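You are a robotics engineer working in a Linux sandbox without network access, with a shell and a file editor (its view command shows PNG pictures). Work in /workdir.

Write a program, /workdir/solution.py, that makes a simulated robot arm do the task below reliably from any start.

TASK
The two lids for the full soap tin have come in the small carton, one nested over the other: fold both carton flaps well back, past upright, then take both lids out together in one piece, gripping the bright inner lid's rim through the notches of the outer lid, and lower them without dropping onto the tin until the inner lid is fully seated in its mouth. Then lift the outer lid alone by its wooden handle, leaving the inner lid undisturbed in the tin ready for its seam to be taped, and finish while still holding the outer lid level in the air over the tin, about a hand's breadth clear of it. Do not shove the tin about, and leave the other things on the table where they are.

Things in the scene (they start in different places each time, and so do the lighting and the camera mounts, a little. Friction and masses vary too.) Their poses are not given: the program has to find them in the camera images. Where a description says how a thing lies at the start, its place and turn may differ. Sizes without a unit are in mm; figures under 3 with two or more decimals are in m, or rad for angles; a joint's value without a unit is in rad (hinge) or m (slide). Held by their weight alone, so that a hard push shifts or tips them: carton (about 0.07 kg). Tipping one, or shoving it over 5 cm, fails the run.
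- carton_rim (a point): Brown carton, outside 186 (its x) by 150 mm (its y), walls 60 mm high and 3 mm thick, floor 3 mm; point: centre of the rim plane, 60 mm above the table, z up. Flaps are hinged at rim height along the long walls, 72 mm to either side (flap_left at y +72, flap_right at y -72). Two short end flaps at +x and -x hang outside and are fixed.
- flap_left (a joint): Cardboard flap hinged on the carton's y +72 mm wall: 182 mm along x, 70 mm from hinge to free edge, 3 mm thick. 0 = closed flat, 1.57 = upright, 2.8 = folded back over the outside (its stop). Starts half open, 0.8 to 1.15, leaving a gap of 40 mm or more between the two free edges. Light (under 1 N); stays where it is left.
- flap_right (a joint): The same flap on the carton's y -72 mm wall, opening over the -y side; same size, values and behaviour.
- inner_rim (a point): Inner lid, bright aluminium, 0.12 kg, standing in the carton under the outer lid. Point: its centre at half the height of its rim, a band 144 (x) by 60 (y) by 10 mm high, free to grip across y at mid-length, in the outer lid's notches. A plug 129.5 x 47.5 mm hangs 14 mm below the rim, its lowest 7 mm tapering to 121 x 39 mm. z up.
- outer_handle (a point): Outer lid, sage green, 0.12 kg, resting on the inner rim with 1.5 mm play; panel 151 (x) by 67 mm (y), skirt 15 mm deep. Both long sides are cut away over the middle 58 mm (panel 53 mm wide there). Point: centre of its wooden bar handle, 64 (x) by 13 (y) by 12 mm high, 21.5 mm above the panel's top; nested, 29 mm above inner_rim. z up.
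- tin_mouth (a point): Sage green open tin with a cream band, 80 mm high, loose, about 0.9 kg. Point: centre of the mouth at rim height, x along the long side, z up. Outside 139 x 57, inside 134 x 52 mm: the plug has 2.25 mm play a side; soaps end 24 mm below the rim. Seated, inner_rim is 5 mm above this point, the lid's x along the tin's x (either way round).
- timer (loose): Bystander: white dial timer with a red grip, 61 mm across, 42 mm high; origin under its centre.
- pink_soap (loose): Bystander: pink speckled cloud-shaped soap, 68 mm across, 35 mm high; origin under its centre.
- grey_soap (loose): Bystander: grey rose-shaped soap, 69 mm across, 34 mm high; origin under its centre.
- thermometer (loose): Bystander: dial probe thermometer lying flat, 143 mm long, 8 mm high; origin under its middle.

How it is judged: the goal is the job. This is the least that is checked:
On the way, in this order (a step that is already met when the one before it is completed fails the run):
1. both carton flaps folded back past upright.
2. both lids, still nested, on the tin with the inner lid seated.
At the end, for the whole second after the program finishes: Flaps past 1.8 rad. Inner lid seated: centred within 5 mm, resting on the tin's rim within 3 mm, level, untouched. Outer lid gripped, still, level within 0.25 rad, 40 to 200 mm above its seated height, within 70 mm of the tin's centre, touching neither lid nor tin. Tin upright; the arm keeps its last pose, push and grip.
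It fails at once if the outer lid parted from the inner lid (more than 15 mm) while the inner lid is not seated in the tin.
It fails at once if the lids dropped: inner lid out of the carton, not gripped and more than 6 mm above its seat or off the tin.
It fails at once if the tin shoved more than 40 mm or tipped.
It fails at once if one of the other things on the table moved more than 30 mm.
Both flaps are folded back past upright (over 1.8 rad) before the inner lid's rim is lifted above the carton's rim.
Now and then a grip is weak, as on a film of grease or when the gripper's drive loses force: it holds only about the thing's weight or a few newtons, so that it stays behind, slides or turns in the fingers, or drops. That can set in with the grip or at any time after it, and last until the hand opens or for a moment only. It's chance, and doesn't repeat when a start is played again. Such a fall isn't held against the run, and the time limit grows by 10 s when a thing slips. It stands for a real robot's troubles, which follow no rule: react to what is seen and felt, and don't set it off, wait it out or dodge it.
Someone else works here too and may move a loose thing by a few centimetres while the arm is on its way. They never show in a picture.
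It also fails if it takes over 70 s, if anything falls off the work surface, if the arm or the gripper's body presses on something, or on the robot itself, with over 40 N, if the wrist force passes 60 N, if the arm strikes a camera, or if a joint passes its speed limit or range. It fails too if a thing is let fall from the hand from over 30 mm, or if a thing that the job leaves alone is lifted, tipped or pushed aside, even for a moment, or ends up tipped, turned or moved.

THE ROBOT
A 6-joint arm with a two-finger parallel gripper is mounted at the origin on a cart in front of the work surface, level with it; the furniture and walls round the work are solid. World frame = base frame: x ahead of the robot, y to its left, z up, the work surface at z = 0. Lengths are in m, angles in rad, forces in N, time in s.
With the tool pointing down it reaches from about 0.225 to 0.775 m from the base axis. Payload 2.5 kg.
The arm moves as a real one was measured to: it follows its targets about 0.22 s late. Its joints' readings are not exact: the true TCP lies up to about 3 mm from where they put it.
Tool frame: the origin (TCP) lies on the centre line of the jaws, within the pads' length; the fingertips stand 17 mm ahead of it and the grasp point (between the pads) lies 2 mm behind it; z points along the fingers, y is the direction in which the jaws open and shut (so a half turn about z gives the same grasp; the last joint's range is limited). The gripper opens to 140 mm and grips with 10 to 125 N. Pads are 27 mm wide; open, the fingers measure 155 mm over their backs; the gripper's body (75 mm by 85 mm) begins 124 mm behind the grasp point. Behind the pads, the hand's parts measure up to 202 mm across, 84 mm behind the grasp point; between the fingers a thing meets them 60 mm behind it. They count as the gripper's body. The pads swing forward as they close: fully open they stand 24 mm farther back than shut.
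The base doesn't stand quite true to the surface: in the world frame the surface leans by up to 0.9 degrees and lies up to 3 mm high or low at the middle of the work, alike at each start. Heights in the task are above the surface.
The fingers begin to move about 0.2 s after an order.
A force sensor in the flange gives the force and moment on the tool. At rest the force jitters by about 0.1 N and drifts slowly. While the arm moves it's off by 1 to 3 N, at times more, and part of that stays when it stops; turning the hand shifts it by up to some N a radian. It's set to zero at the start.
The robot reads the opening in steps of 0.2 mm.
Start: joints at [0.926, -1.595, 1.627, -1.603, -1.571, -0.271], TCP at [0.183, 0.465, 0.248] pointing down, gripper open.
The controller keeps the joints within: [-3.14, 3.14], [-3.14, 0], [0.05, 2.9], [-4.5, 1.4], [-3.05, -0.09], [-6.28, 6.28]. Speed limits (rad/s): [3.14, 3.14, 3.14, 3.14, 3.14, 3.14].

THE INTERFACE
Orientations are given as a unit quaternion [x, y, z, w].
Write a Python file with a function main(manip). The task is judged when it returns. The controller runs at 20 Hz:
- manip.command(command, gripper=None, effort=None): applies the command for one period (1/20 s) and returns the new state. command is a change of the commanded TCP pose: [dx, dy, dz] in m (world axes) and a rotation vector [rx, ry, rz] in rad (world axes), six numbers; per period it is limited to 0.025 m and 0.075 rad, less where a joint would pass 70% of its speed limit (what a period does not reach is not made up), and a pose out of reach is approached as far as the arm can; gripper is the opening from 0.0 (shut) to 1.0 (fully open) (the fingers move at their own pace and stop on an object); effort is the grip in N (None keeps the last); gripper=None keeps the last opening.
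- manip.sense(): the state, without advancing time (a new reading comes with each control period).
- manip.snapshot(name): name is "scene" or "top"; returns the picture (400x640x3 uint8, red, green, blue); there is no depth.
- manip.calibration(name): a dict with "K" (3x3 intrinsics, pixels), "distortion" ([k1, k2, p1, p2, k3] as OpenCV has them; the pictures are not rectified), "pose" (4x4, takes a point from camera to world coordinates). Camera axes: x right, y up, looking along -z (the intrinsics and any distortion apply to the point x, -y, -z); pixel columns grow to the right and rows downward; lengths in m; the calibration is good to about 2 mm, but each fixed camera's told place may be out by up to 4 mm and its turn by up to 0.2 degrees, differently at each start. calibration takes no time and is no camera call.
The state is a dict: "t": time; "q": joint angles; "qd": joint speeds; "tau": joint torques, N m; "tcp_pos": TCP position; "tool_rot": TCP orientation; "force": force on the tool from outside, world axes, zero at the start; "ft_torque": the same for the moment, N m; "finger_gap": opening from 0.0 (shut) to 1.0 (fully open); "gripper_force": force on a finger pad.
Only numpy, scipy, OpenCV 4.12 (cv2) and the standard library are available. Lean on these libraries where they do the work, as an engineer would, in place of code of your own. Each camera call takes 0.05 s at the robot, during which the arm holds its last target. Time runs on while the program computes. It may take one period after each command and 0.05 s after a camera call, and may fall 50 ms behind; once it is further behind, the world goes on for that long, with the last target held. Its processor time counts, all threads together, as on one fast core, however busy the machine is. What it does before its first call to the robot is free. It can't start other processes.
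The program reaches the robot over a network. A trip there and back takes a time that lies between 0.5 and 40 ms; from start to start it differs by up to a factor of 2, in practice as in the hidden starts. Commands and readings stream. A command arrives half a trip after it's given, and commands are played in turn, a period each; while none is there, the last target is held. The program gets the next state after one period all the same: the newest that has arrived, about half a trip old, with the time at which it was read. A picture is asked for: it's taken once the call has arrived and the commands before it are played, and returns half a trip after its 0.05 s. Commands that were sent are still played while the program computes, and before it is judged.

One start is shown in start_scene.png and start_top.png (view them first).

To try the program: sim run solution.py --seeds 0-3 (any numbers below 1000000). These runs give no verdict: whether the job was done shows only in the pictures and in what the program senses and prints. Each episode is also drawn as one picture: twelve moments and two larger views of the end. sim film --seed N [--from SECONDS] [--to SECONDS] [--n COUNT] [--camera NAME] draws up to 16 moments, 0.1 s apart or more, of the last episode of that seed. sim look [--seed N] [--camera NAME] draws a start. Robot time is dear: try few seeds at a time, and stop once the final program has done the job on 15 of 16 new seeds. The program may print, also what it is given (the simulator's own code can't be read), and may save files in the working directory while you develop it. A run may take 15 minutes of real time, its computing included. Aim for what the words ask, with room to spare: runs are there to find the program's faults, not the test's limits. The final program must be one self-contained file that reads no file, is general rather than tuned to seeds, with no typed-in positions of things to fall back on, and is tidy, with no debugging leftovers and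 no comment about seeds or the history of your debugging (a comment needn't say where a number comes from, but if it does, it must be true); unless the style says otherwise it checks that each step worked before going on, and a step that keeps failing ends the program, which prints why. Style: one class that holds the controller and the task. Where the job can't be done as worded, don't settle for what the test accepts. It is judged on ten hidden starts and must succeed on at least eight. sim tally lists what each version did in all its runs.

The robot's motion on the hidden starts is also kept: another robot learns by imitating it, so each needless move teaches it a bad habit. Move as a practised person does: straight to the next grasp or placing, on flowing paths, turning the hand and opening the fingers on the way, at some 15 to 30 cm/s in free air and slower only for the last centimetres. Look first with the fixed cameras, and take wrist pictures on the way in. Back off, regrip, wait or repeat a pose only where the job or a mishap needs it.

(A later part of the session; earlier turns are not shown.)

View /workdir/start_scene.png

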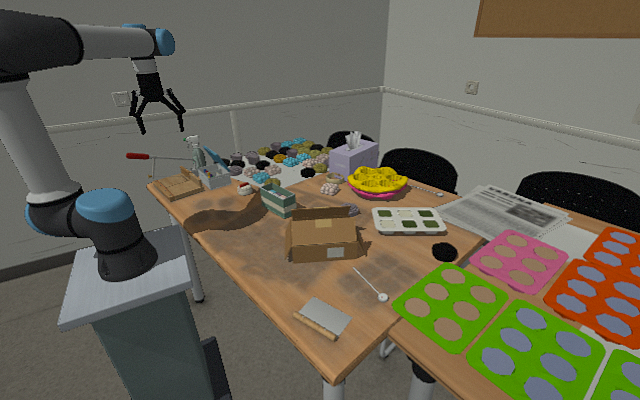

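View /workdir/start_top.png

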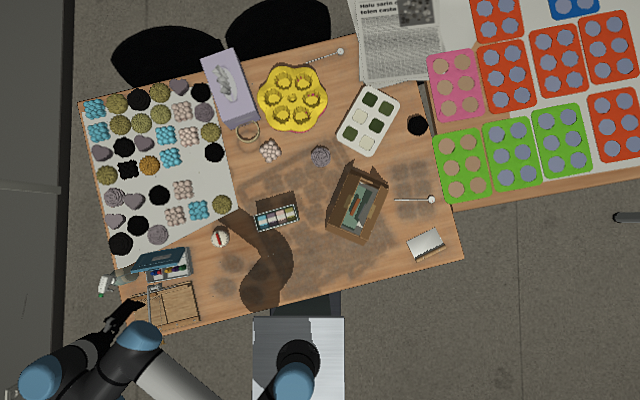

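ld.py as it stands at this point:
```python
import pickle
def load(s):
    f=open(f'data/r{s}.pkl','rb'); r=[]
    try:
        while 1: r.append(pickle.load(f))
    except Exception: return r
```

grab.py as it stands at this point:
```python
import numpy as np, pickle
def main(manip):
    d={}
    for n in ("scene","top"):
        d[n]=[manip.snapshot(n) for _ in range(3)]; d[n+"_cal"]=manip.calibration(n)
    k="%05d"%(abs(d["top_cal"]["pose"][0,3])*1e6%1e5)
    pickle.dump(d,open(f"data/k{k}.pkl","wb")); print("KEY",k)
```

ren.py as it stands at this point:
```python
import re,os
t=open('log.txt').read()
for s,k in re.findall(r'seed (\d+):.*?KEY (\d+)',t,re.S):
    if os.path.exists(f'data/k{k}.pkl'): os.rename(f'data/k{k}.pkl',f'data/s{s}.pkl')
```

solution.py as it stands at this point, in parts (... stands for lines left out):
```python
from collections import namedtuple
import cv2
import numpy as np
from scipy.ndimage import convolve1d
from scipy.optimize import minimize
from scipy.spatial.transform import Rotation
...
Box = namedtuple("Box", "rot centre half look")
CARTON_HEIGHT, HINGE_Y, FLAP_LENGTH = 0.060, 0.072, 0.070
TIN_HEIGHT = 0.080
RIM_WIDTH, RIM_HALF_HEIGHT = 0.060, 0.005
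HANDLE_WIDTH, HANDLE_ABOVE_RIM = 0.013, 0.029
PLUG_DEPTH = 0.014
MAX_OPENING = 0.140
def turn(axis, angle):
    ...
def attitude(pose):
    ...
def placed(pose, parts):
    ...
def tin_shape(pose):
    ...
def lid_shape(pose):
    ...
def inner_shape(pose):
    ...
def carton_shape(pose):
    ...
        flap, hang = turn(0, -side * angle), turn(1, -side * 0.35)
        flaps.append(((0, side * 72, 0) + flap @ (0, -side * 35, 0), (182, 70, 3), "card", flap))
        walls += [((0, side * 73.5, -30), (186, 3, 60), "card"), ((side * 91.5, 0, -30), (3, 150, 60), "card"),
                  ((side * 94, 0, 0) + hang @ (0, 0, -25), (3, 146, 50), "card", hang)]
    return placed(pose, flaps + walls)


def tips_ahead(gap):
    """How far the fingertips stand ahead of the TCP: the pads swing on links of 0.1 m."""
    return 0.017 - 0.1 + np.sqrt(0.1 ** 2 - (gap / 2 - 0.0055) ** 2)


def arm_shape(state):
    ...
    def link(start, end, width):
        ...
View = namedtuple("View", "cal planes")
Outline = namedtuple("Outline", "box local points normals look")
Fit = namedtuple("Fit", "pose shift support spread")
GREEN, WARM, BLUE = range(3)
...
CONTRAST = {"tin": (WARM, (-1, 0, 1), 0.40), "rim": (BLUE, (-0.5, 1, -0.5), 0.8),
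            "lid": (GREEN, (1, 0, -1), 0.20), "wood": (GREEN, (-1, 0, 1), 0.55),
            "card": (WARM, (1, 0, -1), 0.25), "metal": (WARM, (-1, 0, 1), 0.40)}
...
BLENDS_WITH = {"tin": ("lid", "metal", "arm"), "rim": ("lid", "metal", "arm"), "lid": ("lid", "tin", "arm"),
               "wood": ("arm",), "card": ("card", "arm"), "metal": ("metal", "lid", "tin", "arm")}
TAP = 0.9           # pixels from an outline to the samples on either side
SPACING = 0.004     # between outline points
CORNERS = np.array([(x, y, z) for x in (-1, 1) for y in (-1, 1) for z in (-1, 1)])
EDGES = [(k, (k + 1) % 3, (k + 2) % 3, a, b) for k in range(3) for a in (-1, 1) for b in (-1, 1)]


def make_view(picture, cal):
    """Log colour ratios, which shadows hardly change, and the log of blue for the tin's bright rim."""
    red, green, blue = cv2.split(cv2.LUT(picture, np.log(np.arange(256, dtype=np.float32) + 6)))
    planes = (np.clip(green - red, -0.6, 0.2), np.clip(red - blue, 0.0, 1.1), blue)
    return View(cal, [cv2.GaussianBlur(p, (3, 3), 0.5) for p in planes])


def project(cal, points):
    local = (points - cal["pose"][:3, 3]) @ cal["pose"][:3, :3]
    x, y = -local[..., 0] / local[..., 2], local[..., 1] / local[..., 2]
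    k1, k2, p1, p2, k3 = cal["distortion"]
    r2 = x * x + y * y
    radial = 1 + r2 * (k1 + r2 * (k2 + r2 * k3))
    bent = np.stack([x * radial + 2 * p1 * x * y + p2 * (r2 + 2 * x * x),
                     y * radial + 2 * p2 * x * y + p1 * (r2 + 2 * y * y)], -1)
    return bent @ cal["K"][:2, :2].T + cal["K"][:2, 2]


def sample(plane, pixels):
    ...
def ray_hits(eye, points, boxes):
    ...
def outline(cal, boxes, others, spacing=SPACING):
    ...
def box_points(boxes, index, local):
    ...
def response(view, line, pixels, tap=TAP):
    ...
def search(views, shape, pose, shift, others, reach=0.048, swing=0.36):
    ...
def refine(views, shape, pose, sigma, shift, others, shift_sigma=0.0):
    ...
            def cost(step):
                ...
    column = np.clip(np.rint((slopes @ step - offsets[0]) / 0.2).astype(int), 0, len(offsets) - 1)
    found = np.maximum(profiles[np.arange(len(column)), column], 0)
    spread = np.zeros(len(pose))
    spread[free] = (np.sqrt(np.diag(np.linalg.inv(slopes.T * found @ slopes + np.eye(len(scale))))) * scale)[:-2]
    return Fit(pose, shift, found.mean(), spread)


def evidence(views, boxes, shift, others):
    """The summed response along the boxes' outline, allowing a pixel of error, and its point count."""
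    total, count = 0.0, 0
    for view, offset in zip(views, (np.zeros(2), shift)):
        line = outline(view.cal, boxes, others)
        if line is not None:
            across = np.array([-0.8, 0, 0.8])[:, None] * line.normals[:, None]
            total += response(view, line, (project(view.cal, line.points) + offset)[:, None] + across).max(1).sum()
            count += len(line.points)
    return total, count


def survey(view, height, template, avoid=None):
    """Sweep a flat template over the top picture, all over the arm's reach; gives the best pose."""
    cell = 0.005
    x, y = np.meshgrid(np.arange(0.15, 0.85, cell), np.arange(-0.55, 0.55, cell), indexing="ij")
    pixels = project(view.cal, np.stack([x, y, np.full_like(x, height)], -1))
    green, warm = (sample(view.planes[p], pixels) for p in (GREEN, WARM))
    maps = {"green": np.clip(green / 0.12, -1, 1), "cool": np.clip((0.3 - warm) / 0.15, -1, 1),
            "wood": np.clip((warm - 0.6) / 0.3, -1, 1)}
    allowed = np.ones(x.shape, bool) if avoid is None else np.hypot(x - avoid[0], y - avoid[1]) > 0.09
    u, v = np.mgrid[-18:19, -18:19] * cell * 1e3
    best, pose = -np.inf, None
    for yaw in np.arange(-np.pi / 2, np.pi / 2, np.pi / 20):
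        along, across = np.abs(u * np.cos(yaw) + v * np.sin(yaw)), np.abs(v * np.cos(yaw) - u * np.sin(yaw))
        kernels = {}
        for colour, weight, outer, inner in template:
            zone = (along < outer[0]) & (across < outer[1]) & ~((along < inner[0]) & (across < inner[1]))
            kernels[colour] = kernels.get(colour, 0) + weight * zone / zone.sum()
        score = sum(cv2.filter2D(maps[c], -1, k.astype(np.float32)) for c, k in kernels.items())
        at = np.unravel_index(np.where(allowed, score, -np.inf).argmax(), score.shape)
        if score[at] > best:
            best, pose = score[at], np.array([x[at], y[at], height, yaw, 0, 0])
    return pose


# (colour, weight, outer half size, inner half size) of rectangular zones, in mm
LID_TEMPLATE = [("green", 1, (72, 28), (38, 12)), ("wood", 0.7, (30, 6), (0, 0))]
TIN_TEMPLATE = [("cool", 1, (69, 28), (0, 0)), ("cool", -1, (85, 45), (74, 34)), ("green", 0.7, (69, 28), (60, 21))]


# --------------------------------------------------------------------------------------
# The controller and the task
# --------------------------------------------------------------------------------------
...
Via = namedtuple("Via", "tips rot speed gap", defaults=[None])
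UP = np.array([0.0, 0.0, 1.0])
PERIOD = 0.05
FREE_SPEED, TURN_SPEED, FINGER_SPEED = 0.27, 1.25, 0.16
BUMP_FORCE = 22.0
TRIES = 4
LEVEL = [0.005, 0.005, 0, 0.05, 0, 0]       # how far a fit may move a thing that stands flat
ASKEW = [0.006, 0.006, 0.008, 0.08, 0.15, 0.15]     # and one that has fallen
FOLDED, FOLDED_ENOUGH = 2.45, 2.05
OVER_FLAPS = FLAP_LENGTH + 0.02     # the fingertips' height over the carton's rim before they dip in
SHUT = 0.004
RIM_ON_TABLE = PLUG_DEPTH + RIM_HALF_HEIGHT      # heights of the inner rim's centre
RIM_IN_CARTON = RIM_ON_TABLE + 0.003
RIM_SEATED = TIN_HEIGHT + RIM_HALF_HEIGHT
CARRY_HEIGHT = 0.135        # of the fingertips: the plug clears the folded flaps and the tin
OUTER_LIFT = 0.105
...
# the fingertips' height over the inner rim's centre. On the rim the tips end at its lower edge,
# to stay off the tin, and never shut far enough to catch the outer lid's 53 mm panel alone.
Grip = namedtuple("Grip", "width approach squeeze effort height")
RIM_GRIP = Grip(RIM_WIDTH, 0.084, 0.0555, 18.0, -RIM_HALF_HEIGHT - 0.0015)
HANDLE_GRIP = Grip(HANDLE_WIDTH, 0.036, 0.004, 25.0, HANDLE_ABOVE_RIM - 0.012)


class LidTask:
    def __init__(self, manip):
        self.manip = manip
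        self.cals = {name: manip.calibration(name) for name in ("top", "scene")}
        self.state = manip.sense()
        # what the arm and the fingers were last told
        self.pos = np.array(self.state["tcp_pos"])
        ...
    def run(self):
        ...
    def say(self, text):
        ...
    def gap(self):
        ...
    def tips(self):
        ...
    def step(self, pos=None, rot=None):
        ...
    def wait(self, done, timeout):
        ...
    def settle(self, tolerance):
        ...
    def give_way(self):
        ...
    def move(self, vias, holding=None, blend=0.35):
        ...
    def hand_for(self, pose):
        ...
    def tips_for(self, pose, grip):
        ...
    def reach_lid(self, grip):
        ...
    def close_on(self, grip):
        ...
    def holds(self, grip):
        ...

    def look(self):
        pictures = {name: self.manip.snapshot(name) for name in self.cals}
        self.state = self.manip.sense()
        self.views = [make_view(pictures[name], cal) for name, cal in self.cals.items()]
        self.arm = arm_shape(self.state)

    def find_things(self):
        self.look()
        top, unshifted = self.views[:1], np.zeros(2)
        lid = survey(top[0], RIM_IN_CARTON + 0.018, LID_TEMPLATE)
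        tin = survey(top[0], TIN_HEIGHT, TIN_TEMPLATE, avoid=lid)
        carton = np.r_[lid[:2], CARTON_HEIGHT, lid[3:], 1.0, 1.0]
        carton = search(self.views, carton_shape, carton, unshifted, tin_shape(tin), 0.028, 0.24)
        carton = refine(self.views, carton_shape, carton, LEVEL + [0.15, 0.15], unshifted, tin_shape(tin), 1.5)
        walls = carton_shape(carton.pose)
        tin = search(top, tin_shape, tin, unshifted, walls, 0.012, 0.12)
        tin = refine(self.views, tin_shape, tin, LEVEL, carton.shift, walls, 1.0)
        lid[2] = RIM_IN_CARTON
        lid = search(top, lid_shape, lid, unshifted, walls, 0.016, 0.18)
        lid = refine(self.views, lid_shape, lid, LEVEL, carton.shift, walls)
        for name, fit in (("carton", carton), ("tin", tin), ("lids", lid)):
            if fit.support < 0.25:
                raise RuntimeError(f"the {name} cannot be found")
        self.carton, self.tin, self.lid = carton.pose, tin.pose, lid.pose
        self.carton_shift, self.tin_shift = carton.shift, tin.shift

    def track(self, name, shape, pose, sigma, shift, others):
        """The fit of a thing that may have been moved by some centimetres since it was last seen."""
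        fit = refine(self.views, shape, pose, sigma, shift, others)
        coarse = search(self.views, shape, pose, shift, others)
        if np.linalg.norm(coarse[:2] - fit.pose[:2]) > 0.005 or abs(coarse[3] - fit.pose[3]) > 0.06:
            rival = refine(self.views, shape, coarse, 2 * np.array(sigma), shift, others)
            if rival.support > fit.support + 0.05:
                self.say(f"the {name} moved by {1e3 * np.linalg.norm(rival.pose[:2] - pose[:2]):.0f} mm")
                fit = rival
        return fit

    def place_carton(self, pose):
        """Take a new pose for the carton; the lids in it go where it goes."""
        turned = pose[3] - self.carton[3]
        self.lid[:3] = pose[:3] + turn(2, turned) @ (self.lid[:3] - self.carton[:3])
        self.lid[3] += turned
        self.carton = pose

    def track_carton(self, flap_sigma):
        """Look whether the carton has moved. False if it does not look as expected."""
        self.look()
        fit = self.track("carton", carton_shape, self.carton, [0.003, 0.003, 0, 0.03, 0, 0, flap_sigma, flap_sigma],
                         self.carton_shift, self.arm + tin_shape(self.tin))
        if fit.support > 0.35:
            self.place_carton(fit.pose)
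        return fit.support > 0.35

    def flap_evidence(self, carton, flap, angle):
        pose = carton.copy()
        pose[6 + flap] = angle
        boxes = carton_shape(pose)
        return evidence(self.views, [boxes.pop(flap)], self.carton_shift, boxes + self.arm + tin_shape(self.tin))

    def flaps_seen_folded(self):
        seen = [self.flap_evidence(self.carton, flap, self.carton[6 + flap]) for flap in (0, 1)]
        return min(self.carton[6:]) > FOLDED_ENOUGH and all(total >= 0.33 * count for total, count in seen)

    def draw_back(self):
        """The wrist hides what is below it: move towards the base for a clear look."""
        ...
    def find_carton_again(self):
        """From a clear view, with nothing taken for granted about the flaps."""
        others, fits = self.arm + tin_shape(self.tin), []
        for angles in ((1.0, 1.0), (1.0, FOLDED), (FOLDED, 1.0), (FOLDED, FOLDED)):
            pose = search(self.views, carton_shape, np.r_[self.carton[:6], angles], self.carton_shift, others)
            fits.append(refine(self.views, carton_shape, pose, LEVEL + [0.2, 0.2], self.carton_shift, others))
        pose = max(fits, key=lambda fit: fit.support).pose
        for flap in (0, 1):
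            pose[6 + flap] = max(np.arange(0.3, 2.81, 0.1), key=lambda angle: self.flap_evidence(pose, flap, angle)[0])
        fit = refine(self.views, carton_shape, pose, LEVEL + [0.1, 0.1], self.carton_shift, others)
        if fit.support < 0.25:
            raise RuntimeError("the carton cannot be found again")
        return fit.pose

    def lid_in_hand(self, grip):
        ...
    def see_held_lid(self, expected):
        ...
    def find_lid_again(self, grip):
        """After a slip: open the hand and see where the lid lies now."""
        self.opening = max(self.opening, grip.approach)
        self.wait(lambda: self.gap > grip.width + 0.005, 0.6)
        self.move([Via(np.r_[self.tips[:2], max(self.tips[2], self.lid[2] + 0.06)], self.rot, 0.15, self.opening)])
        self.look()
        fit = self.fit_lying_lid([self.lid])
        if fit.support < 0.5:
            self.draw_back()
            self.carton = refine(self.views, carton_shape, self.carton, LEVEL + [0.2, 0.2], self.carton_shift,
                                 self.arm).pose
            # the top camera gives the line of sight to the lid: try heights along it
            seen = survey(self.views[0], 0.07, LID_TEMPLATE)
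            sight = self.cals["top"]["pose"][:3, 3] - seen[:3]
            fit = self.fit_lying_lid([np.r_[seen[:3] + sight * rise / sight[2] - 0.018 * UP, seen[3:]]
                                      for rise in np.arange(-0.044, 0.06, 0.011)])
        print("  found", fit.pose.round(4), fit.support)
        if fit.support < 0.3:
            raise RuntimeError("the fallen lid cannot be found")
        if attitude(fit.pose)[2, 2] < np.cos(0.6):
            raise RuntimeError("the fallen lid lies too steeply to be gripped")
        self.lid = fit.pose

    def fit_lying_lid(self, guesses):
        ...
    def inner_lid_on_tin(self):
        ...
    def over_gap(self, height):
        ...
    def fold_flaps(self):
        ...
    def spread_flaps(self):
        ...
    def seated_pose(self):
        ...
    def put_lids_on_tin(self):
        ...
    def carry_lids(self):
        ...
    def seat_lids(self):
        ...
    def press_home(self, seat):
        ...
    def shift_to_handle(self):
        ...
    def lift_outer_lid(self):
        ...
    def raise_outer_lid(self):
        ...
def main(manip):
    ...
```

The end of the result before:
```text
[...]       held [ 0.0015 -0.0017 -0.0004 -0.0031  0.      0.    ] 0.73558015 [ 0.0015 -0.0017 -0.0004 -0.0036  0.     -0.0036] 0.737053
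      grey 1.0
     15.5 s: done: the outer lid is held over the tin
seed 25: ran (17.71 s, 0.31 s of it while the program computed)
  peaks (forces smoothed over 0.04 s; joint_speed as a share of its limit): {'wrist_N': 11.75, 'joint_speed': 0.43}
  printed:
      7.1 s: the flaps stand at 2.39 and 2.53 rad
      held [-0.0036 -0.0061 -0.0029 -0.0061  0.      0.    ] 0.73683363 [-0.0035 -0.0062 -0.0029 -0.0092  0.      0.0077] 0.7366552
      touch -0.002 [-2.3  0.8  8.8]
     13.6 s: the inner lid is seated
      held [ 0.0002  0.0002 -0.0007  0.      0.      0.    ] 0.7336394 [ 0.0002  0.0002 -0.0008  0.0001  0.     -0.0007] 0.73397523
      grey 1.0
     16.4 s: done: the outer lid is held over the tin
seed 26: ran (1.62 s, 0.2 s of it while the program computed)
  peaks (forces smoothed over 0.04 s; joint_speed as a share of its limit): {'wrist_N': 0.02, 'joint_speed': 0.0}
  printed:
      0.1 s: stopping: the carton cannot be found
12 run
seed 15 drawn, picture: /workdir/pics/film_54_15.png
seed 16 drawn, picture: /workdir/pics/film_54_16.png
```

```bash
cd /workdir; python3 rp.py 0 7.9 19 | cut -c1-190; cp z.png z1.png; python3 - <<'E'
import cv2,numpy as np,solution as S
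from ld import load
o=[]
for s in (17,26,19):
    r=load(s); im=next(x[2] for x in r if x[0]=='p'); cal=r[0][2]; v=S.make_view(im,cal)
    l=S.survey(v,.04,S.LID_TEMPLATE); print(l); u=S.project(cal,l[:3]); im=im[...,::-1].copy(); cv2.circle(im,tuple(u.astype(int)),9,(255,0,255))
    g=np.clip(128+500*v.planes[0],0,255).astype(np.uint8)
    o.append(np.hstack([im,cv2.cvtColor(g,8)]))
cv2.imwrite('z.png',np.vstack(o))
E
```

View /workdir/z.png

View /workdir/z1.png

```text
19 carton_shape 0.1 [ 0.5754  0.0848  0.06   -0.2704  0.      0.      1.0771  0.8923] d [ 0.0044 -0.0032  0.     -0.0162  0.      0.      0.0771 -0.1077] 0.35
19 tin_shape 0.1 [ 0.5383 -0.2801  0.08    0.3104  0.      0.    ] d [-0.0017 -0.0011  0.     -0.0038  0.      0.    ] 0.55
19 lid_shape 0.1 [ 0.5783  0.0958  0.022  -0.2372  0.      0.    ] d [-0.0007 -0.0002  0.      0.017   0.      0.    ] 0.57
19 carton_shape 2.9 [ 0.5755  0.0851  0.06   -0.2737  0.      0.      1.0771  0.8923] d [ 0.0002  0.0003  0.     -0.0033  0.      0.      0.      0.    ] 0.43
19 carton_shape 6.3 [ 0.579   0.0959  0.06   -0.2586  0.      0.      2.5407  2.4987] d [0.0034 0.0108 0.     0.0151 0.     0.     0.0907 0.0487] 0.41
  6.3 s: the flaps stand at 2.54 and 2.50 rad
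19 lid_shape 6.3 [ 0.5804  0.1073  0.022  -0.2267  0.      0.    ] d [-0.0014  0.0004  0.     -0.0013  0.      0.    ] 0.12
19 lid_shape 6.3 [ 0.5733  0.0795  0.022  -0.1901  0.      0.    ] d [-0.0005 -0.0034  0.     -0.0247  0.      0.    ] 0.37
  6.3 s: the lids moved by 29 mm
  7.8 s: the lids are not held
  found [ 0.5753  0.0725  0.0075 -0.1897  0.      0.    ] 0.54152894
 12.7 s: bumped into something
 12.7 s: the lids are not held
  found [ 0.5832  0.064   0.0075 -0.2836  0.      0.    ] 0.6265223
 14.2 s: bumped into something
 14.2 s: the lids are not held
[ 0.665       0.5         0.04       -0.78539816  0.          0.        ]
[ 0.665       0.505       0.04       -0.78539816  0.          0.        ]
[ 0.575       0.1         0.04       -0.31415927  0.          0.        ]
```

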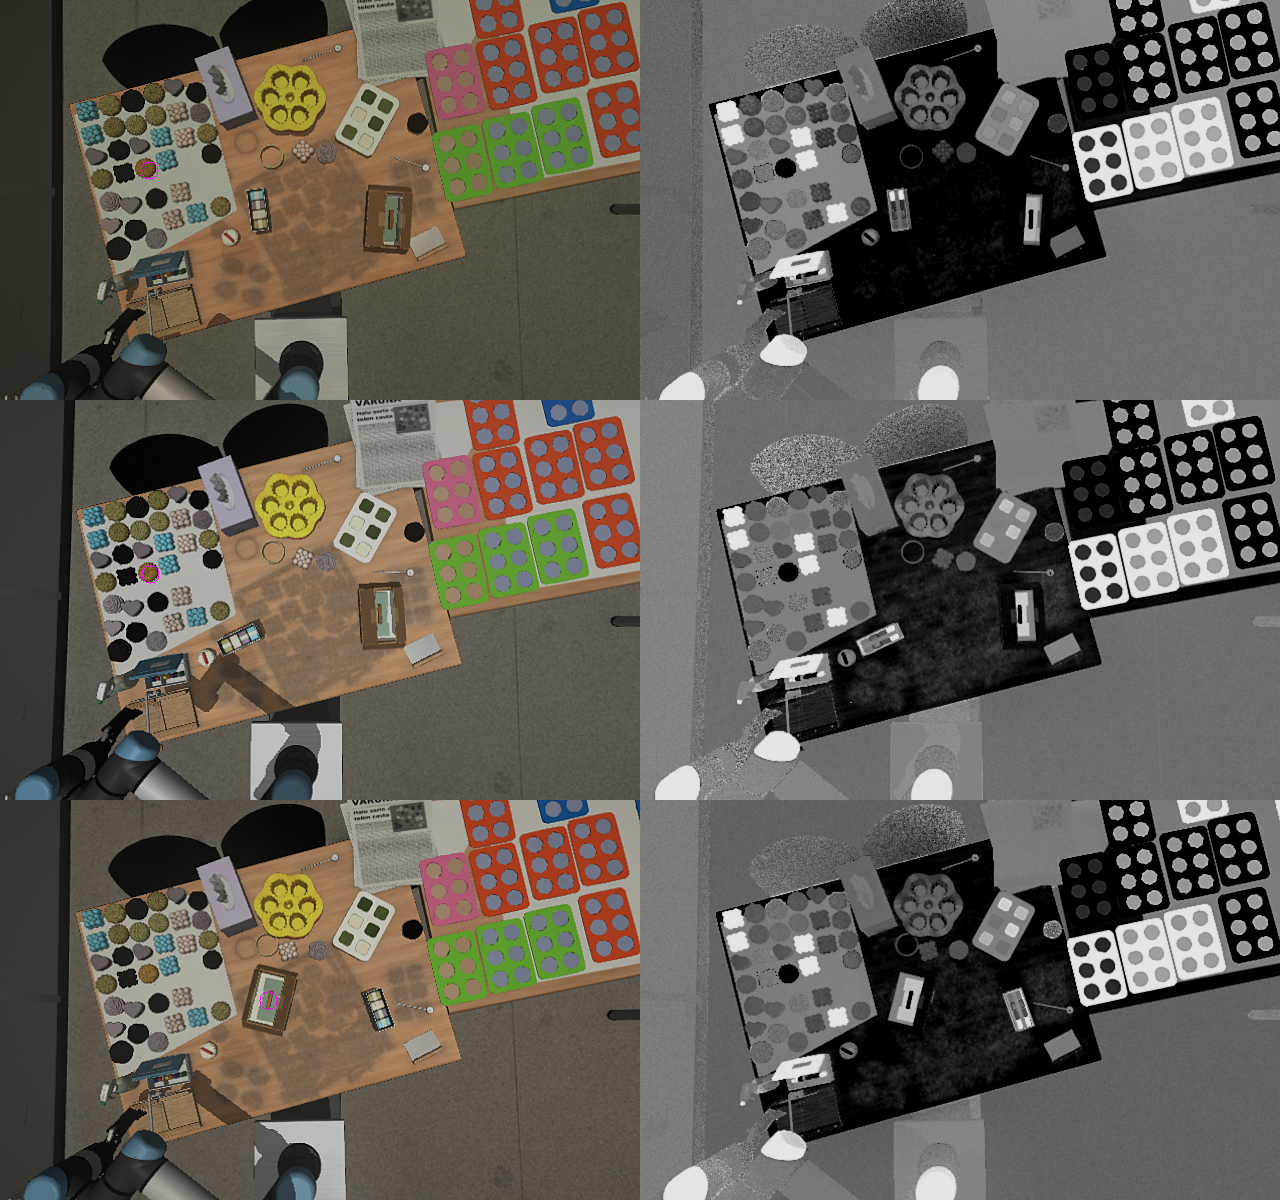

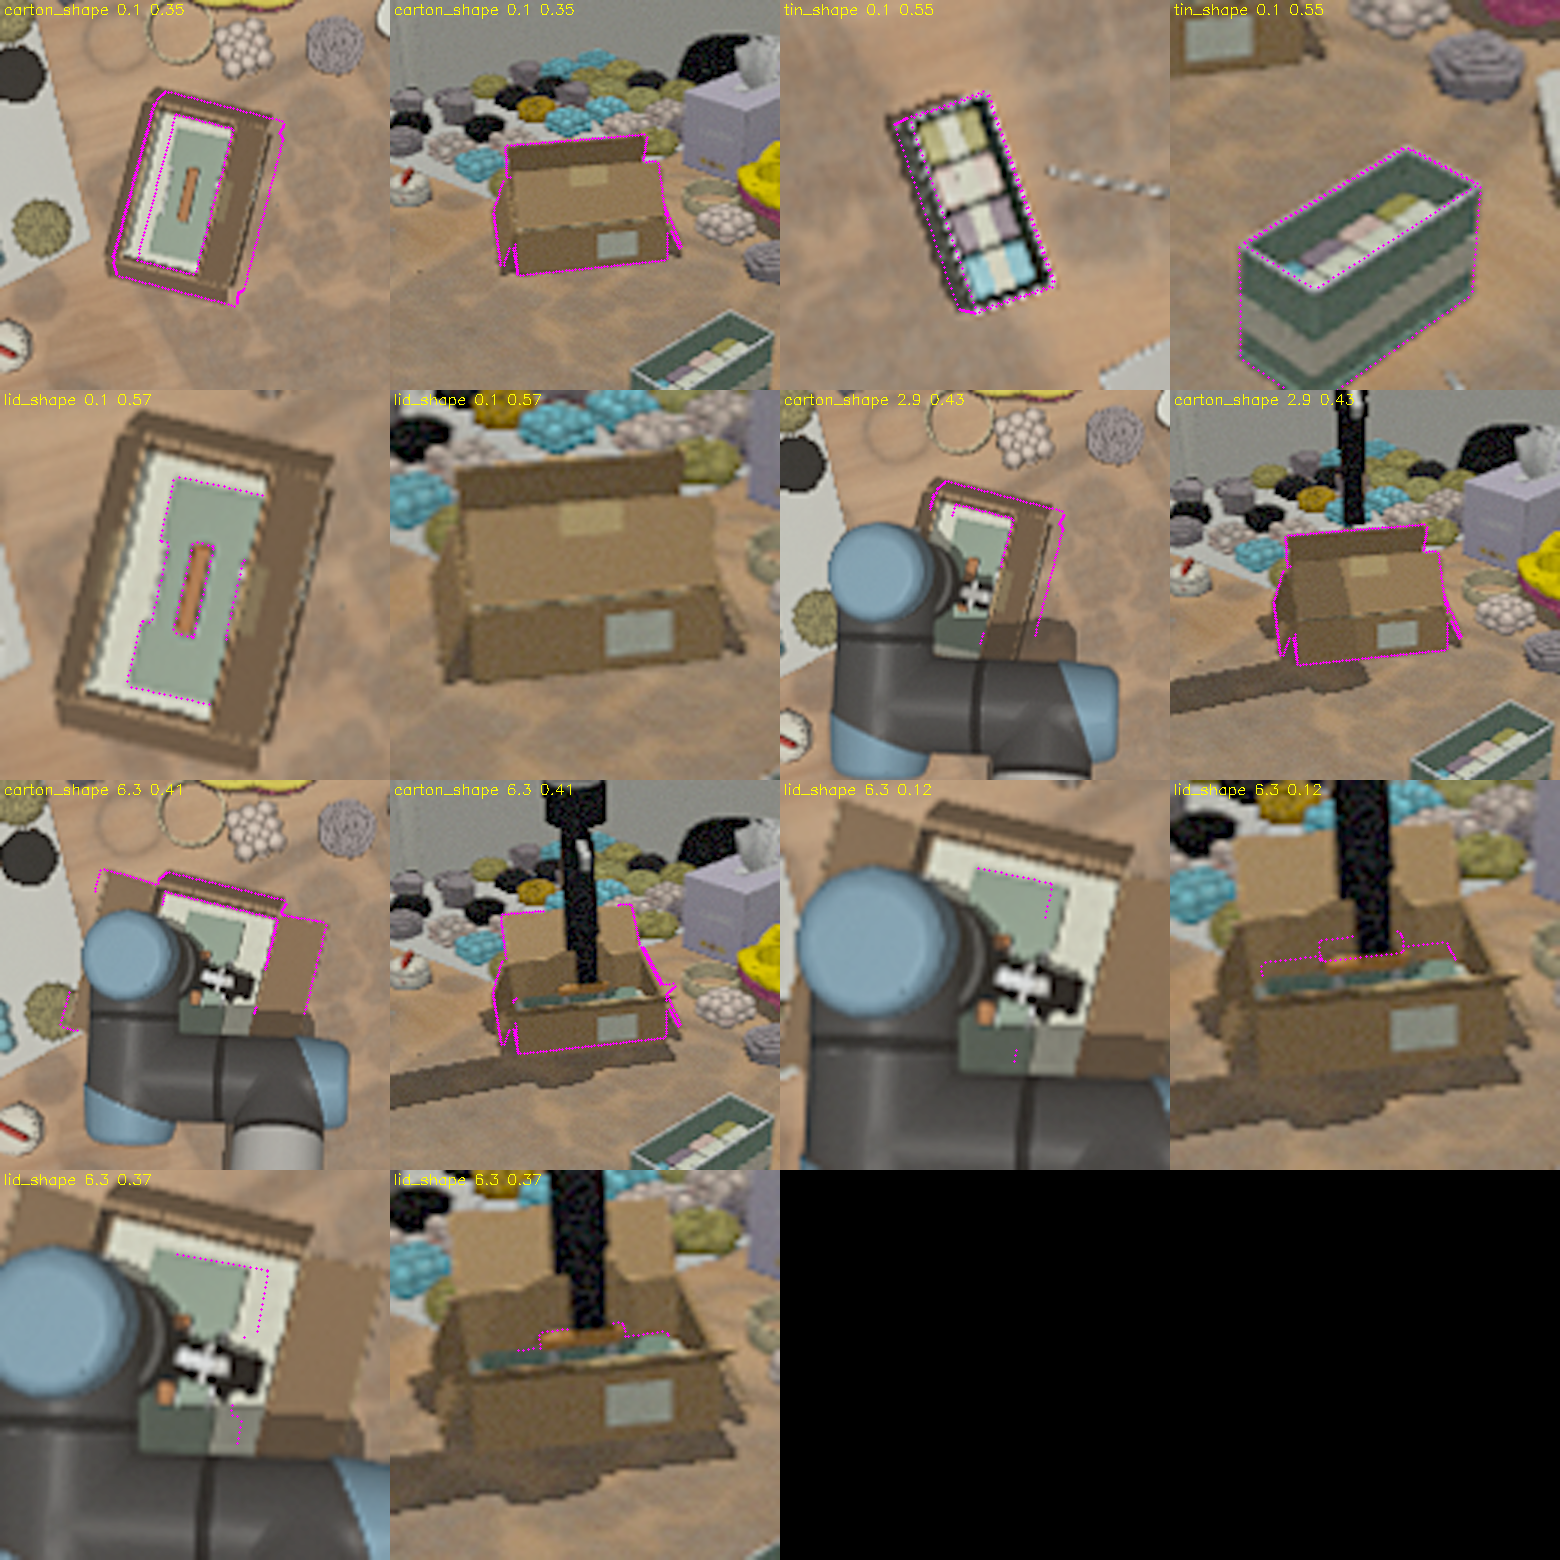

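```bash
cd /workdir; sed -i 's/range(3)/range(1)/' grab.py; sim run grab.py --seeds 100-135 > log.txt; python3 ren.py; python3 - <<'E'
import pickle
from ld import load
for s in range(16,27):
    r=load(s); d={}
    for n in('top','scene'):
        d[n]=[next(x[2] for x in r if x[0]=='p' and x[1]==n)]; d[n+'_cal']=next(x[2] for x in r if x[0]=='k' and x[1]==n)
    pickle.dump(d,open(f'data/s{s}.pkl','wb'))

def edit(fn):
    global t
    t=open(fn).read()
def between(a,b,new):
    global t
    i=t.index(a); j=t.index(b,i); t=t[:i]+new+t[j:]
def rep(a,b):
    global t
    assert t.count(a)==1,a
    t=t.replace(a,b)
edit('vis.py')
between("def make_view","def project",'''def make_view(picture, cal):
    """Log colour ratios, which shadows hardly change, and the log of blue for the tin's bright rim."""
    red, green, blue = cv2.split(cv2.LUT(picture, np.log(np.arange(256, dtype=np.float32) + 6)))
    green, warm = green - red, red - blue
    # the bright, nearly colourless parts of the picture show the colour of the light
    g, w, b = (plane[::4, ::4] for plane in (green, warm, blue))
    white = (np.abs(g) < 0.15) & (np.abs(w) < 0.3) & (b > np.quantile(b, 0.8))
    planes = (np.clip(green - np.median(g[white]), -0.6, 0.2), np.clip(warm - np.median(w[white]), -0.05, 1.1), blue)
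    return View(cal, [cv2.GaussianBlur(plane, (3, 3), 0.5) for plane in planes])


''')
rep('''def tips_ahead''','''def closed_carton_shape(pose):
    """The carton as a solid block: from above, its outer edge does not depend on the flaps."""
    return placed(pose, [((0, 0, -30), (186, 150, 60), "card")]) + carton_shape(pose)[4::3]


def tips_ahead''')
rep('''def evidence(''','''def camera_shift(view, things, others=()):
    """The whole-pixel shift at which this camera sees the things best."""
    shifts = np.mgrid[-5:6, -5:6].reshape(2, -1).T
    line = outline(view.cal, things, list(others))
    return shifts[response(view, line, project(view.cal, line.points)[:, None] + shifts).sum(0).argmax()] * 1.0


def evidence(''')
t=t.replace("things, others=()):","things):").replace("things, list(others))","things, [])")
between("def survey(","# (colour, weight",'''def survey(view, height, template, count=3):
    """Sweep a flat template over the top picture, all over the arm's reach; gives the best few poses."""
    cell = 0.005
    x, y = np.meshgrid(np.arange(0.15, 0.85, cell), np.arange(-0.55, 0.55, cell), indexing="ij")
    pixels = project(view.cal, np.stack([x, y, np.full_like(x, height)], -1))
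    green, warm = (sample(view.planes[p], pixels) for p in (GREEN, WARM))
    maps = {"green": np.clip((green - 0.04) / 0.08, -1, 1), "cool": np.clip((0.25 - warm) / 0.15, -1, 1),
            "wood": np.clip((warm - 0.55) / 0.3, -1, 1)}
    u, v = np.mgrid[-18:19, -18:19] * cell * 1e3
    yaws, scores = np.arange(-np.pi / 2, np.pi / 2, np.pi / 20), []
    for yaw in yaws:
        along, across = np.abs(u * np.cos(yaw) + v * np.sin(yaw)), np.abs(v * np.cos(yaw) - u * np.sin(yaw))
        kernels = {}
        for colour, weight, outer, inner in template:
            zone = (along < outer[0]) & (across < outer[1]) & ~((along < inner[0]) & (across < inner[1]))
            kernels[colour] = kernels.get(colour, 0) + weight * zone / zone.sum()
        scores.append(sum(cv2.filter2D(maps[c], -1, k.astype(np.float32)) for c, k in kernels.items()))
    score, yaw, poses = np.max(scores, 0), yaws[np.argmax(scores, 0)], []
    for _ in range(count):
        at = np.unravel_index(score.argmax(), score.shape)
        poses.append(np.array([x[at], y[at], height, yaw[at], 0, 0]))
        score[np.hypot(x - x[at], y - y[at]) < 0.08] = -np.inf
    return poses


''')
rep('LID_TEMPLATE = [("green", 1, (72, 28), (38, 12)), ("wood", 0.7, (30, 6), (0, 0))]','LID_TEMPLATE = [("green", 1, (72, 20), (38, 12)), ("wood", 0.6, (30, 6), (0, 0)), ("green", -0.4, (70, 70), (70, 42))]')
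open('vis.py','w').write(t)
edit('task.py')
between("    def find_things","    def track(",'''    def find_things(self):
        """Find everything in the top picture, then bring the scene camera into agreement with it."""
        self.look()
        top, unshifted = self.views[:1], np.zeros(2)

        def from_above(shape, pose, others, reach, swing):
            pose = search(top, shape, pose, unshifted, others, reach, swing)
            return refine(top, shape, pose, LEVEL, unshifted, others)

        def carton_round(lid):
            carton = np.r_[lid[:2], CARTON_HEIGHT, lid[3:], 1.0, 1.0]
            carton = from_above(closed_carton_shape, carton, [], 0.032, 0.3).pose
            for flap in (0, 1):
                carton[6 + flap] = max(np.arange(0.8, 1.16, 0.07),
                                       key=lambda angle: self.flap_evidence(top, carton, flap, angle)[0])
            return refine(top, carton_shape, carton, LEVEL + [0.1, 0.1], unshifted, [])

        carton = first_clear(carton_round(lid) for lid in survey(top[0], RIM_IN_CARTON + 0.018, LID_TEMPLATE))
        walls = carton_shape(carton.pose)
        tin = first_clear(from_above(tin_shape, pose, walls, 0.012, 0.12)
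                          for pose in survey(top[0], TIN_HEIGHT, TIN_TEMPLATE)
                          if np.linalg.norm(pose[:2] - carton.pose[:2]) > 0.09)
        lid = from_above(lid_shape, np.r_[carton.pose[:2], RIM_IN_CARTON, carton.pose[3:6]], walls, 0.036, 0.24)
        shift = camera_shift(self.views[1], walls + tin_shape(tin.pose))
        carton = refine(self.views, carton_shape, carton.pose, [0.002, 0.002, 0, 0.03, 0, 0, 0.1, 0.1], shift,
                        tin_shape(tin.pose), 0.8)
        tin = refine(self.views, tin_shape, tin.pose, [0.002, 0.002, 0, 0.03, 0, 0], shift, walls, 0.8)
        print("  things", carton.pose.round(3), carton.shift.round(1), tin.shift.round(1), np.round([carton.support, tin.support, lid.support], 2))
        for name, fit in (("carton", carton), ("tin", tin), ("lids", lid)):
            if fit.support < 0.3:
                raise RuntimeError(f"the {name} cannot be found")
        self.carton, self.tin, self.lid = carton.pose, tin.pose, lid.pose
        self.carton_shift, self.tin_shift = carton.shift, tin.shift
        # both cameras are a little out, so the truth most likely lies between them
        nudged = project(self.cals["scene"], self.carton[:3] + 0.001 * np.eye(3)[:2])
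        slope = (nudged - project(self.cals["scene"], self.carton[:3])).T / 0.001
        self.correction[:2] = np.linalg.solve(slope.T @ slope + np.eye(2) / 0.0035 ** 2, slope.T @ carton.shift)

''')
between("    def flap_evidence","    def flaps_seen",'''    def flap_evidence(self, views, carton, flap, angle):
        pose = carton.copy()
        pose[6 + flap] = angle
        boxes = carton_shape(pose)
        return evidence(views, [boxes.pop(flap)], self.carton_shift, boxes + self.arm)

''')
rep("self.flap_evidence(self.carton, flap,","self.flap_evidence(self.views, self.carton, flap,")
rep("""max(np.arange(0.3, 2.81, 0.1), key=lambda angle: self.flap_evidence(pose, flap, angle)[0])""","""max(np.arange(0.3, 2.81, 0.1),
                                 key=lambda angle: self.flap_evidence(self.views, pose, flap, angle)[0])""")
rep("class LidTask:",'''def first_clear(fits):
    """The first of the fits that is well supported, or else the best."""
    tried = []
    for fit in fits:
        tried.append(fit)
        if fit.support > 0.45:
            break
    return max(tried, key=lambda fit: fit.support)


class LidTask:''')
rep("seen = survey(self.views[0], 0.07, LID_TEMPLATE)","seen = survey(self.views[0], 0.07, LID_TEMPLATE)[0]")
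open('task.py','w').write(t)
E
cat > ti.py <<'E'
import glob,pickle,re,time,io,contextlib,numpy as np,solution as S
from ld import load
np.set_printoptions(precision=3,suppress=True,linewidth=200)
st=next(x[1] for x in load(1) if x[0]=='s')
class M:
    def __init__(s,d): s.d=d
    def calibration(s,n): return s.d[n+'_cal']
    def sense(s): return st
    def snapshot(s,n): return s.d[n][0]
for s in sorted(int(re.findall(r'\d+',f)[0]) for f in glob.glob('data/s*.pkl')):
    T=S.LidTask(M(pickle.load(open(f'data/s{s}.pkl','rb')))); t0=time.process_time(); b=io.StringIO()
    try:
        with contextlib.redirect_stdout(b): T.find_things()
        print(s,b.getvalue().strip()[7:].replace(' 0.06 ','').replace(' 0.     0.   ',''),'lid',((T.lid[:3]-T.carton[:3])@S.attitude(T.carton))[:2]*1e3//1,'%.2f'%(T.lid[3]-T.carton[3]),'d %.0f'%(1e3*np.linalg.norm(T.tin[:2]-T.carton[:2])),'%.2f'%(time.process_time()-t0))
    except RuntimeError as e: print(s,'FAIL',e,b.getvalue())
E
cat vis.py task.py > solution.py; export OMP_NUM_THREADS=1 OPENBLAS_NUM_THREADS=1; python3 ti.py
```

```text
0 [ 0.465 -0.14    0.643   1.104  0.901] [-0.6 -0.6] [-0.6 -0.4] [0.59 0.45 0.63] lid [ 6. -8.] -0.03 d 271 0.34
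1 [0.599 0.132 0.513 0.    0.    0.816 1.084] [1.6 0.7] [1.9 0.9] [0.59 0.53 0.74] lid [ 1. -4.] -0.02 d 291 0.31
2 [ 0.486 -0.25   -0.453   1.049  1.011] [-2.3  0.3] [-1.7  0.4] [0.55 0.56 0.68] lid [-6. -1.] -0.01 d 251 0.30
3 [ 0.599 -0.014   0.143   0.847  0.964] [-0.9  0.6] [-0.8 -0. ] [0.57 0.54 0.63] lid [ 0. -2.] 0.02 d 281 0.31
4 [ 0.504 -0.127   0.244   1.023  1.13 ] [0.4 0. ] [-0.2  0.3] [0.62 0.52 0.61] lid [ 0. -1.] 0.05 d 266 0.32
5 [ 0.507  0.084  -0.326   1.143  1.073] [0.3 0.6] [0.5 0.4] [0.54 0.61 0.57] lid [-5. -4.] 0.05 d 240 0.34
6 [ 0.447 -0.309  -0.259   0.857  0.828] [-0.5 -1.3] [-0.3 -0.3] [0.44 0.45 0.62] lid [ 5. -9.] 0.03 d 434 0.29
7 [ 0.428  0.13   -0.066   0.971  0.947] [-0.8  0.6] [-1.   0.8] [0.52 0.53 0.67] lid [-5. -5.] 0.00 d 365 0.30
8 [ 0.513 -0.255   0.008   0.991  0.903] [ 0.8 -0.4] [ 0.6 -0.1] [0.54 0.5  0.66] lid [-4. -7.] 0.04 d 356 0.29
9 [0.437 0.056 0.149 0.    0.    0.925 0.891] [-2.2 -0. ] [-2.2  0.5] [0.57 0.54 0.7 ] lid [5. 3.] -0.03 d 421 0.30
10 [ 0.562 -0.244  -0.266   1.157  1.103] [-0.  -0.7] [ 0.3 -0.4] [0.51 0.46 0.61] lid [-4.  2.] 0.05 d 382 0.30
11 [ 0.553 -0.28   -0.645   1.027  0.943] [0.1 0. ] [0.3 0.6] [0.57 0.56 0.63] lid [0. 2.] -0.05 d 296 0.30
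12 [ 0.54  -0.205   0.134   0.863  1.013] [0.8 1.4] [0.4 1.1] [0.54 0.49 0.66] lid [-6. -8.] 0.05 d 323 0.30
13 [ 0.467  0.101  -0.535   1.153  0.923] [-0.6  0.4] [-0.8  0.2] [0.5  0.51 0.63] lid [ 3. -9.] 0.04 d 287 0.41
14 [ 0.633  0.082  -0.226   1.02   1.091] [-0.   0.3] [0.2 0.2] [0.53 0.51 0.67] lid [-8.  1.] -0.01 d 451 0.29
15 FAIL the tin cannot be found   things [ 0.536 -0.098  0.06   0.177  0.     0.     1.154  1.108] [1.  0.8] [ 2.5 -0.2] [0.57 0.18 0.52]

16 [0.554 0.113 0.277 0.    0.    1.089 0.908] [ 0.7 -0.3] [ 0.3 -0.6] [0.59 0.56 0.69] lid [ 2. -7.] 0.05 d 398 0.30
17 FAIL the tin cannot be found   things [ 0.486 -0.303  0.06  -0.081  0.     0.     0.82   0.898] [ 1.  -0.5] [ 1.4 -0.2] [0.52 0.18 0.59]

18 [ 0.628  0.031  -0.544   0.845  0.951] [1.1 1.4] [1.5 2. ] [0.46 0.53 0.74] lid [3. 6.] 0.04 d 289 0.31
19 [ 0.581  0.098  -0.26    1.12   1.156] [-1.4  2. ] [-1.1  2.4] [0.43 0.55 0.57] lid [-2. -4.] 0.02 d 381 0.41
20 [ 0.483 -0.059  -0.408   0.963  1.04 ] [ 0.2 -0.9] [-0.6 -0.3] [0.57 0.51 0.68] lid [-3. -4.] -0.02 d 298 0.29
21 [ 0.569 -0.207  -0.159   1.044  1.163] [-0.8 -0.4] [-0.4 -0.6] [0.5  0.47 0.63] lid [ 2. -8.] -0.02 d 360 0.31
22 [ 0.528  0.062  -0.298   1.005  1.052] [-0.2  0.8] [-0.7  0.7] [0.51 0.5  0.7 ] lid [-7. -2.] -0.03 d 309 0.30
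23 [ 0.528 -0.324  -0.389   0.984  0.949] [-1.4 -0.2] [-1.1  0. ] [0.5  0.53 0.64] lid [-3. -8.] -0.04 d 417 0.29
24 [0.541 0.032 0.211 0.    0.    1.09  1.091] [0.9 2.2] [1.2 2.4] [0.57 0.55 0.61] lid [-1.  7.] 0.04 d 323 0.28
25 [ 0.56  -0.187  -0.22    0.9    1.075] [-0.2  1.2] [0.5 0.6] [0.49 0.49 0.65] lid [ 4. -3.] -0.04 d 353 0.30
26 [ 0.519 -0.294   0.063   0.929  0.925] [0.5 0.8] [-0.1  0.7] [0.59 0.5  0.57] lid [6. 8.] -0.04 d 493 0.30
100 FAIL the tin cannot be found   things [ 0.567 -0.154  0.06   0.397  0.     0.     1.035  0.854] [ 0.5 -1.1] [ 2.2 -1.6] [0.56 0.2  0.63]

101 [ 0.574  0.048  -0.049   0.894  1.115] [-1.3  0.8] [-0.9  0.2] [0.58 0.53 0.69] lid [ 1. -2.] 0.03 d 269 0.27
102 [ 0.483 -0.216   0.228   0.902  0.866] [-0.8  1.1] [-0.9  0.6] [0.54 0.48 0.65] lid [-2.  4.] 0.07 d 340 0.28
103 [ 0.532 -0.017  -0.355   0.951  0.996] [0.7 3. ] [1.6 3.4] [0.56 0.55 0.65] lid [ 3. -1.] -0.03 d 253 0.27
104 [ 0.528 -0.254  -0.172   1.107  0.835] [1.1 0.6] [1. 1.] [0.58 0.55 0.64] lid [0. 4.] -0.04 d 273 0.27
105 [ 0.511 -0.276  -0.344   0.94   1.012] [-0.3  1.4] [-0.6  0.7] [0.5  0.51 0.64] lid [ 2. -6.] -0.02 d 371 0.28
106 [ 0.533  0.03   -0.494   0.985  1.05 ] [ 0.1 -1. ] [ 0.5 -1.2] [0.56 0.54 0.69] lid [-5.  6.] -0.03 d 273 0.28
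107 [ 0.54  -0.281  -0.15    1.094  0.897] [-0.5  0.7] [-0.1  0.8] [0.64 0.51 0.69] lid [-6. -9.] 0.01 d 337 0.28
108 [ 0.552 -0.33    0.038   1.037  0.997] [-1.5  0.2] [-0.7  0.5] [0.61 0.57 0.63] lid [ 0. -1.] 0.06 d 332 0.27
109 [0.426 0.101 0.271 0.    0.    1.154 1.168] [ 0.1 -1. ] [-0.7 -1.3] [0.54 0.53 0.59] lid [1. 2.] 0.02 d 273 0.27
110 [0.504 0.125 0.067 0.    0.    0.942 1.051] [1.8 0.6] [2.1 0.3] [0.54 0.55 0.69] lid [ -5. -11.] -0.00 d 325 0.26
111 [ 0.451 -0.223   0.332   0.881  0.937] [ 0.  -0.8] [-0.1 -0.2] [0.61 0.51 0.73] lid [ 3. -8.] -0.00 d 281 0.27
112 [ 0.451 -0.158  -0.161   1.084  0.83 ] [0.8 1.1] [0.5 1. ] [0.57 0.46 0.67] lid [5. 8.] 0.07 d 245 0.27
113 [ 0.523 -0.244  -0.141   1.063  0.991] [-2.   0.8] [-2.5  0.7] [0.53 0.49 0.6 ] lid [ 2. -4.] -0.03 d 372 0.27
114 [0.448 0.1   0.077 0.    0.    0.857 0.866] [ 0.6 -2. ] [ 0.5 -2.2] [0.53 0.57 0.72] lid [-8.  2.] -0.02 d 330 0.27
115 [ 0.445  0.062  -0.015   0.973  0.883] [0.8 0.4] [1.2 0.2] [0.52 0.53 0.51] lid [-5. -2.] -0.02 d 344 0.26
116 [ 0.44  -0.146   0.16    0.997  0.931] [0.3 0.6] [-0.5  0.6] [0.6  0.52 0.6 ] lid [-5.  8.] -0.07 d 263 0.28
117 [ 0.574 -0.153  -0.252   1.024  1.118] [-0.2  1.6] [-0.3  1.1] [0.54 0.5  0.7 ] lid [-5. -9.] 0.05 d 310 0.27
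118 [ 0.461  0.031  -0.303   1.122  0.851] [-0.8  1.8] [-1.   2.1] [0.53 0.57 0.62] lid [5. 2.] -0.00 d 293 0.26
119 [ 0.491 -0.153  -0.461   1.158  0.861] [-0.2  0.7] [-0.8  0.4] [0.56 0.47 0.57] lid [ 6. -6.] 0.02 d 300 0.26
120 [ 0.478 -0.247  -0.044   1.029  0.828] [-0.1 -0.4] [-0.1  0.2] [0.56 0.52 0.71] lid [-1. -4.] -0.00 d 331 0.27
121 [ 0.445 -0.144   0.197   0.824  1.087] [ 0.2 -1.2] [ 0.2 -0.2] [0.62 0.45 0.6 ] lid [4. 8.] 0.03 d 252 0.29
122 FAIL the tin cannot be found   things [ 0.479 -0.191  0.06  -0.395  0.     0.     1.136  0.83 ] [ 1.1 -0.8] [ 1.7 -0.8] [0.5  0.19 0.6 ]

123 [ 0.508  0.031  -0.523   1.131  0.985] [0.5 0.8] [-0.6  1.3] [0.59 0.56 0.65] lid [-3.  5.] 0.03 d 338 0.32
124 [0.489 0.048 0.003 0.    0.    0.929 0.949] [-2.1 -0.7] [-2.1 -0.7] [0.56 0.55 0.7 ] lid [-4.  8.] 0.02 d 268 0.31
125 FAIL the tin cannot be found   things [ 0.467 -0.199  0.06  -0.504  0.     0.     0.866  1.014] [ 0.4 -0.4] [ 0.2 -0.2] [0.43 0.17 0.5 ]

126 [ 0.566 -0.178   0.392   0.865  1.096] [-1.1 -1.6] [-0.7 -1.3] [0.55 0.54 0.71] lid [-7. -8.] -0.04 d 273 0.31
127 [ 0.477 -0.236   0.021   0.848  1.141] [-0.3  1.4] [-0.2  1.1] [0.47 0.4  0.57] lid [-5.  7.] 0.04 d 362 0.30
128 [0.451 0.015 0.083 0.    0.    0.942 1.142] [0.4 0.4] [-0.   0.7] [0.58 0.52 0.63] lid [-1.  5.] -0.05 d 240 0.29
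129 [0.586 0.059 0.442 0.    0.    0.917 0.898] [-0.   0.7] [-0.2  0.5] [0.6  0.52 0.7 ] lid [ 6. -9.] 0.07 d 299 0.30
130 [ 0.487  0.043  -0.04    0.818  0.983] [-1.1  1.2] [-1.2  1.7] [0.51 0.52 0.69] lid [4. 2.] 0.03 d 394 0.29
131 [0.48  0.004 0.195 0.    0.    1.083 0.988] [-0.3  0.2] [-0.2  0.3] [0.6  0.57 0.66] lid [-3.  8.] 0.05 d 310 0.27
132 [ 0.632 -0.008   0.094   0.938  1.164] [-1.3 -0.1] [-1.6 -0.1] [0.56 0.57 0.75] lid [ 6. -6.] 0.01 d 320 0.27
133 [ 0.495 -0.319  -0.271   1.033  1.076] [-0.3 -0.4] [ 0.1 -0.3] [0.54 0.48 0.64] lid [ 1. -5.] -0.05 d 393 0.27
134 [ 0.45  -0.312  -0.607   0.816  0.979] [-1.2 -0.2] [-0.5  0.9] [0.44 0.57 0.49] lid [4. 6.] 0.03 d 353 0.37
135 [0.611 0.045 0.379 0.    0.    1.068 1.118] [0.1 0. ] [ 0.  -0.4] [0.52 0.54 0.54] lid [7. 4.] 0.05 d 278 0.29
```

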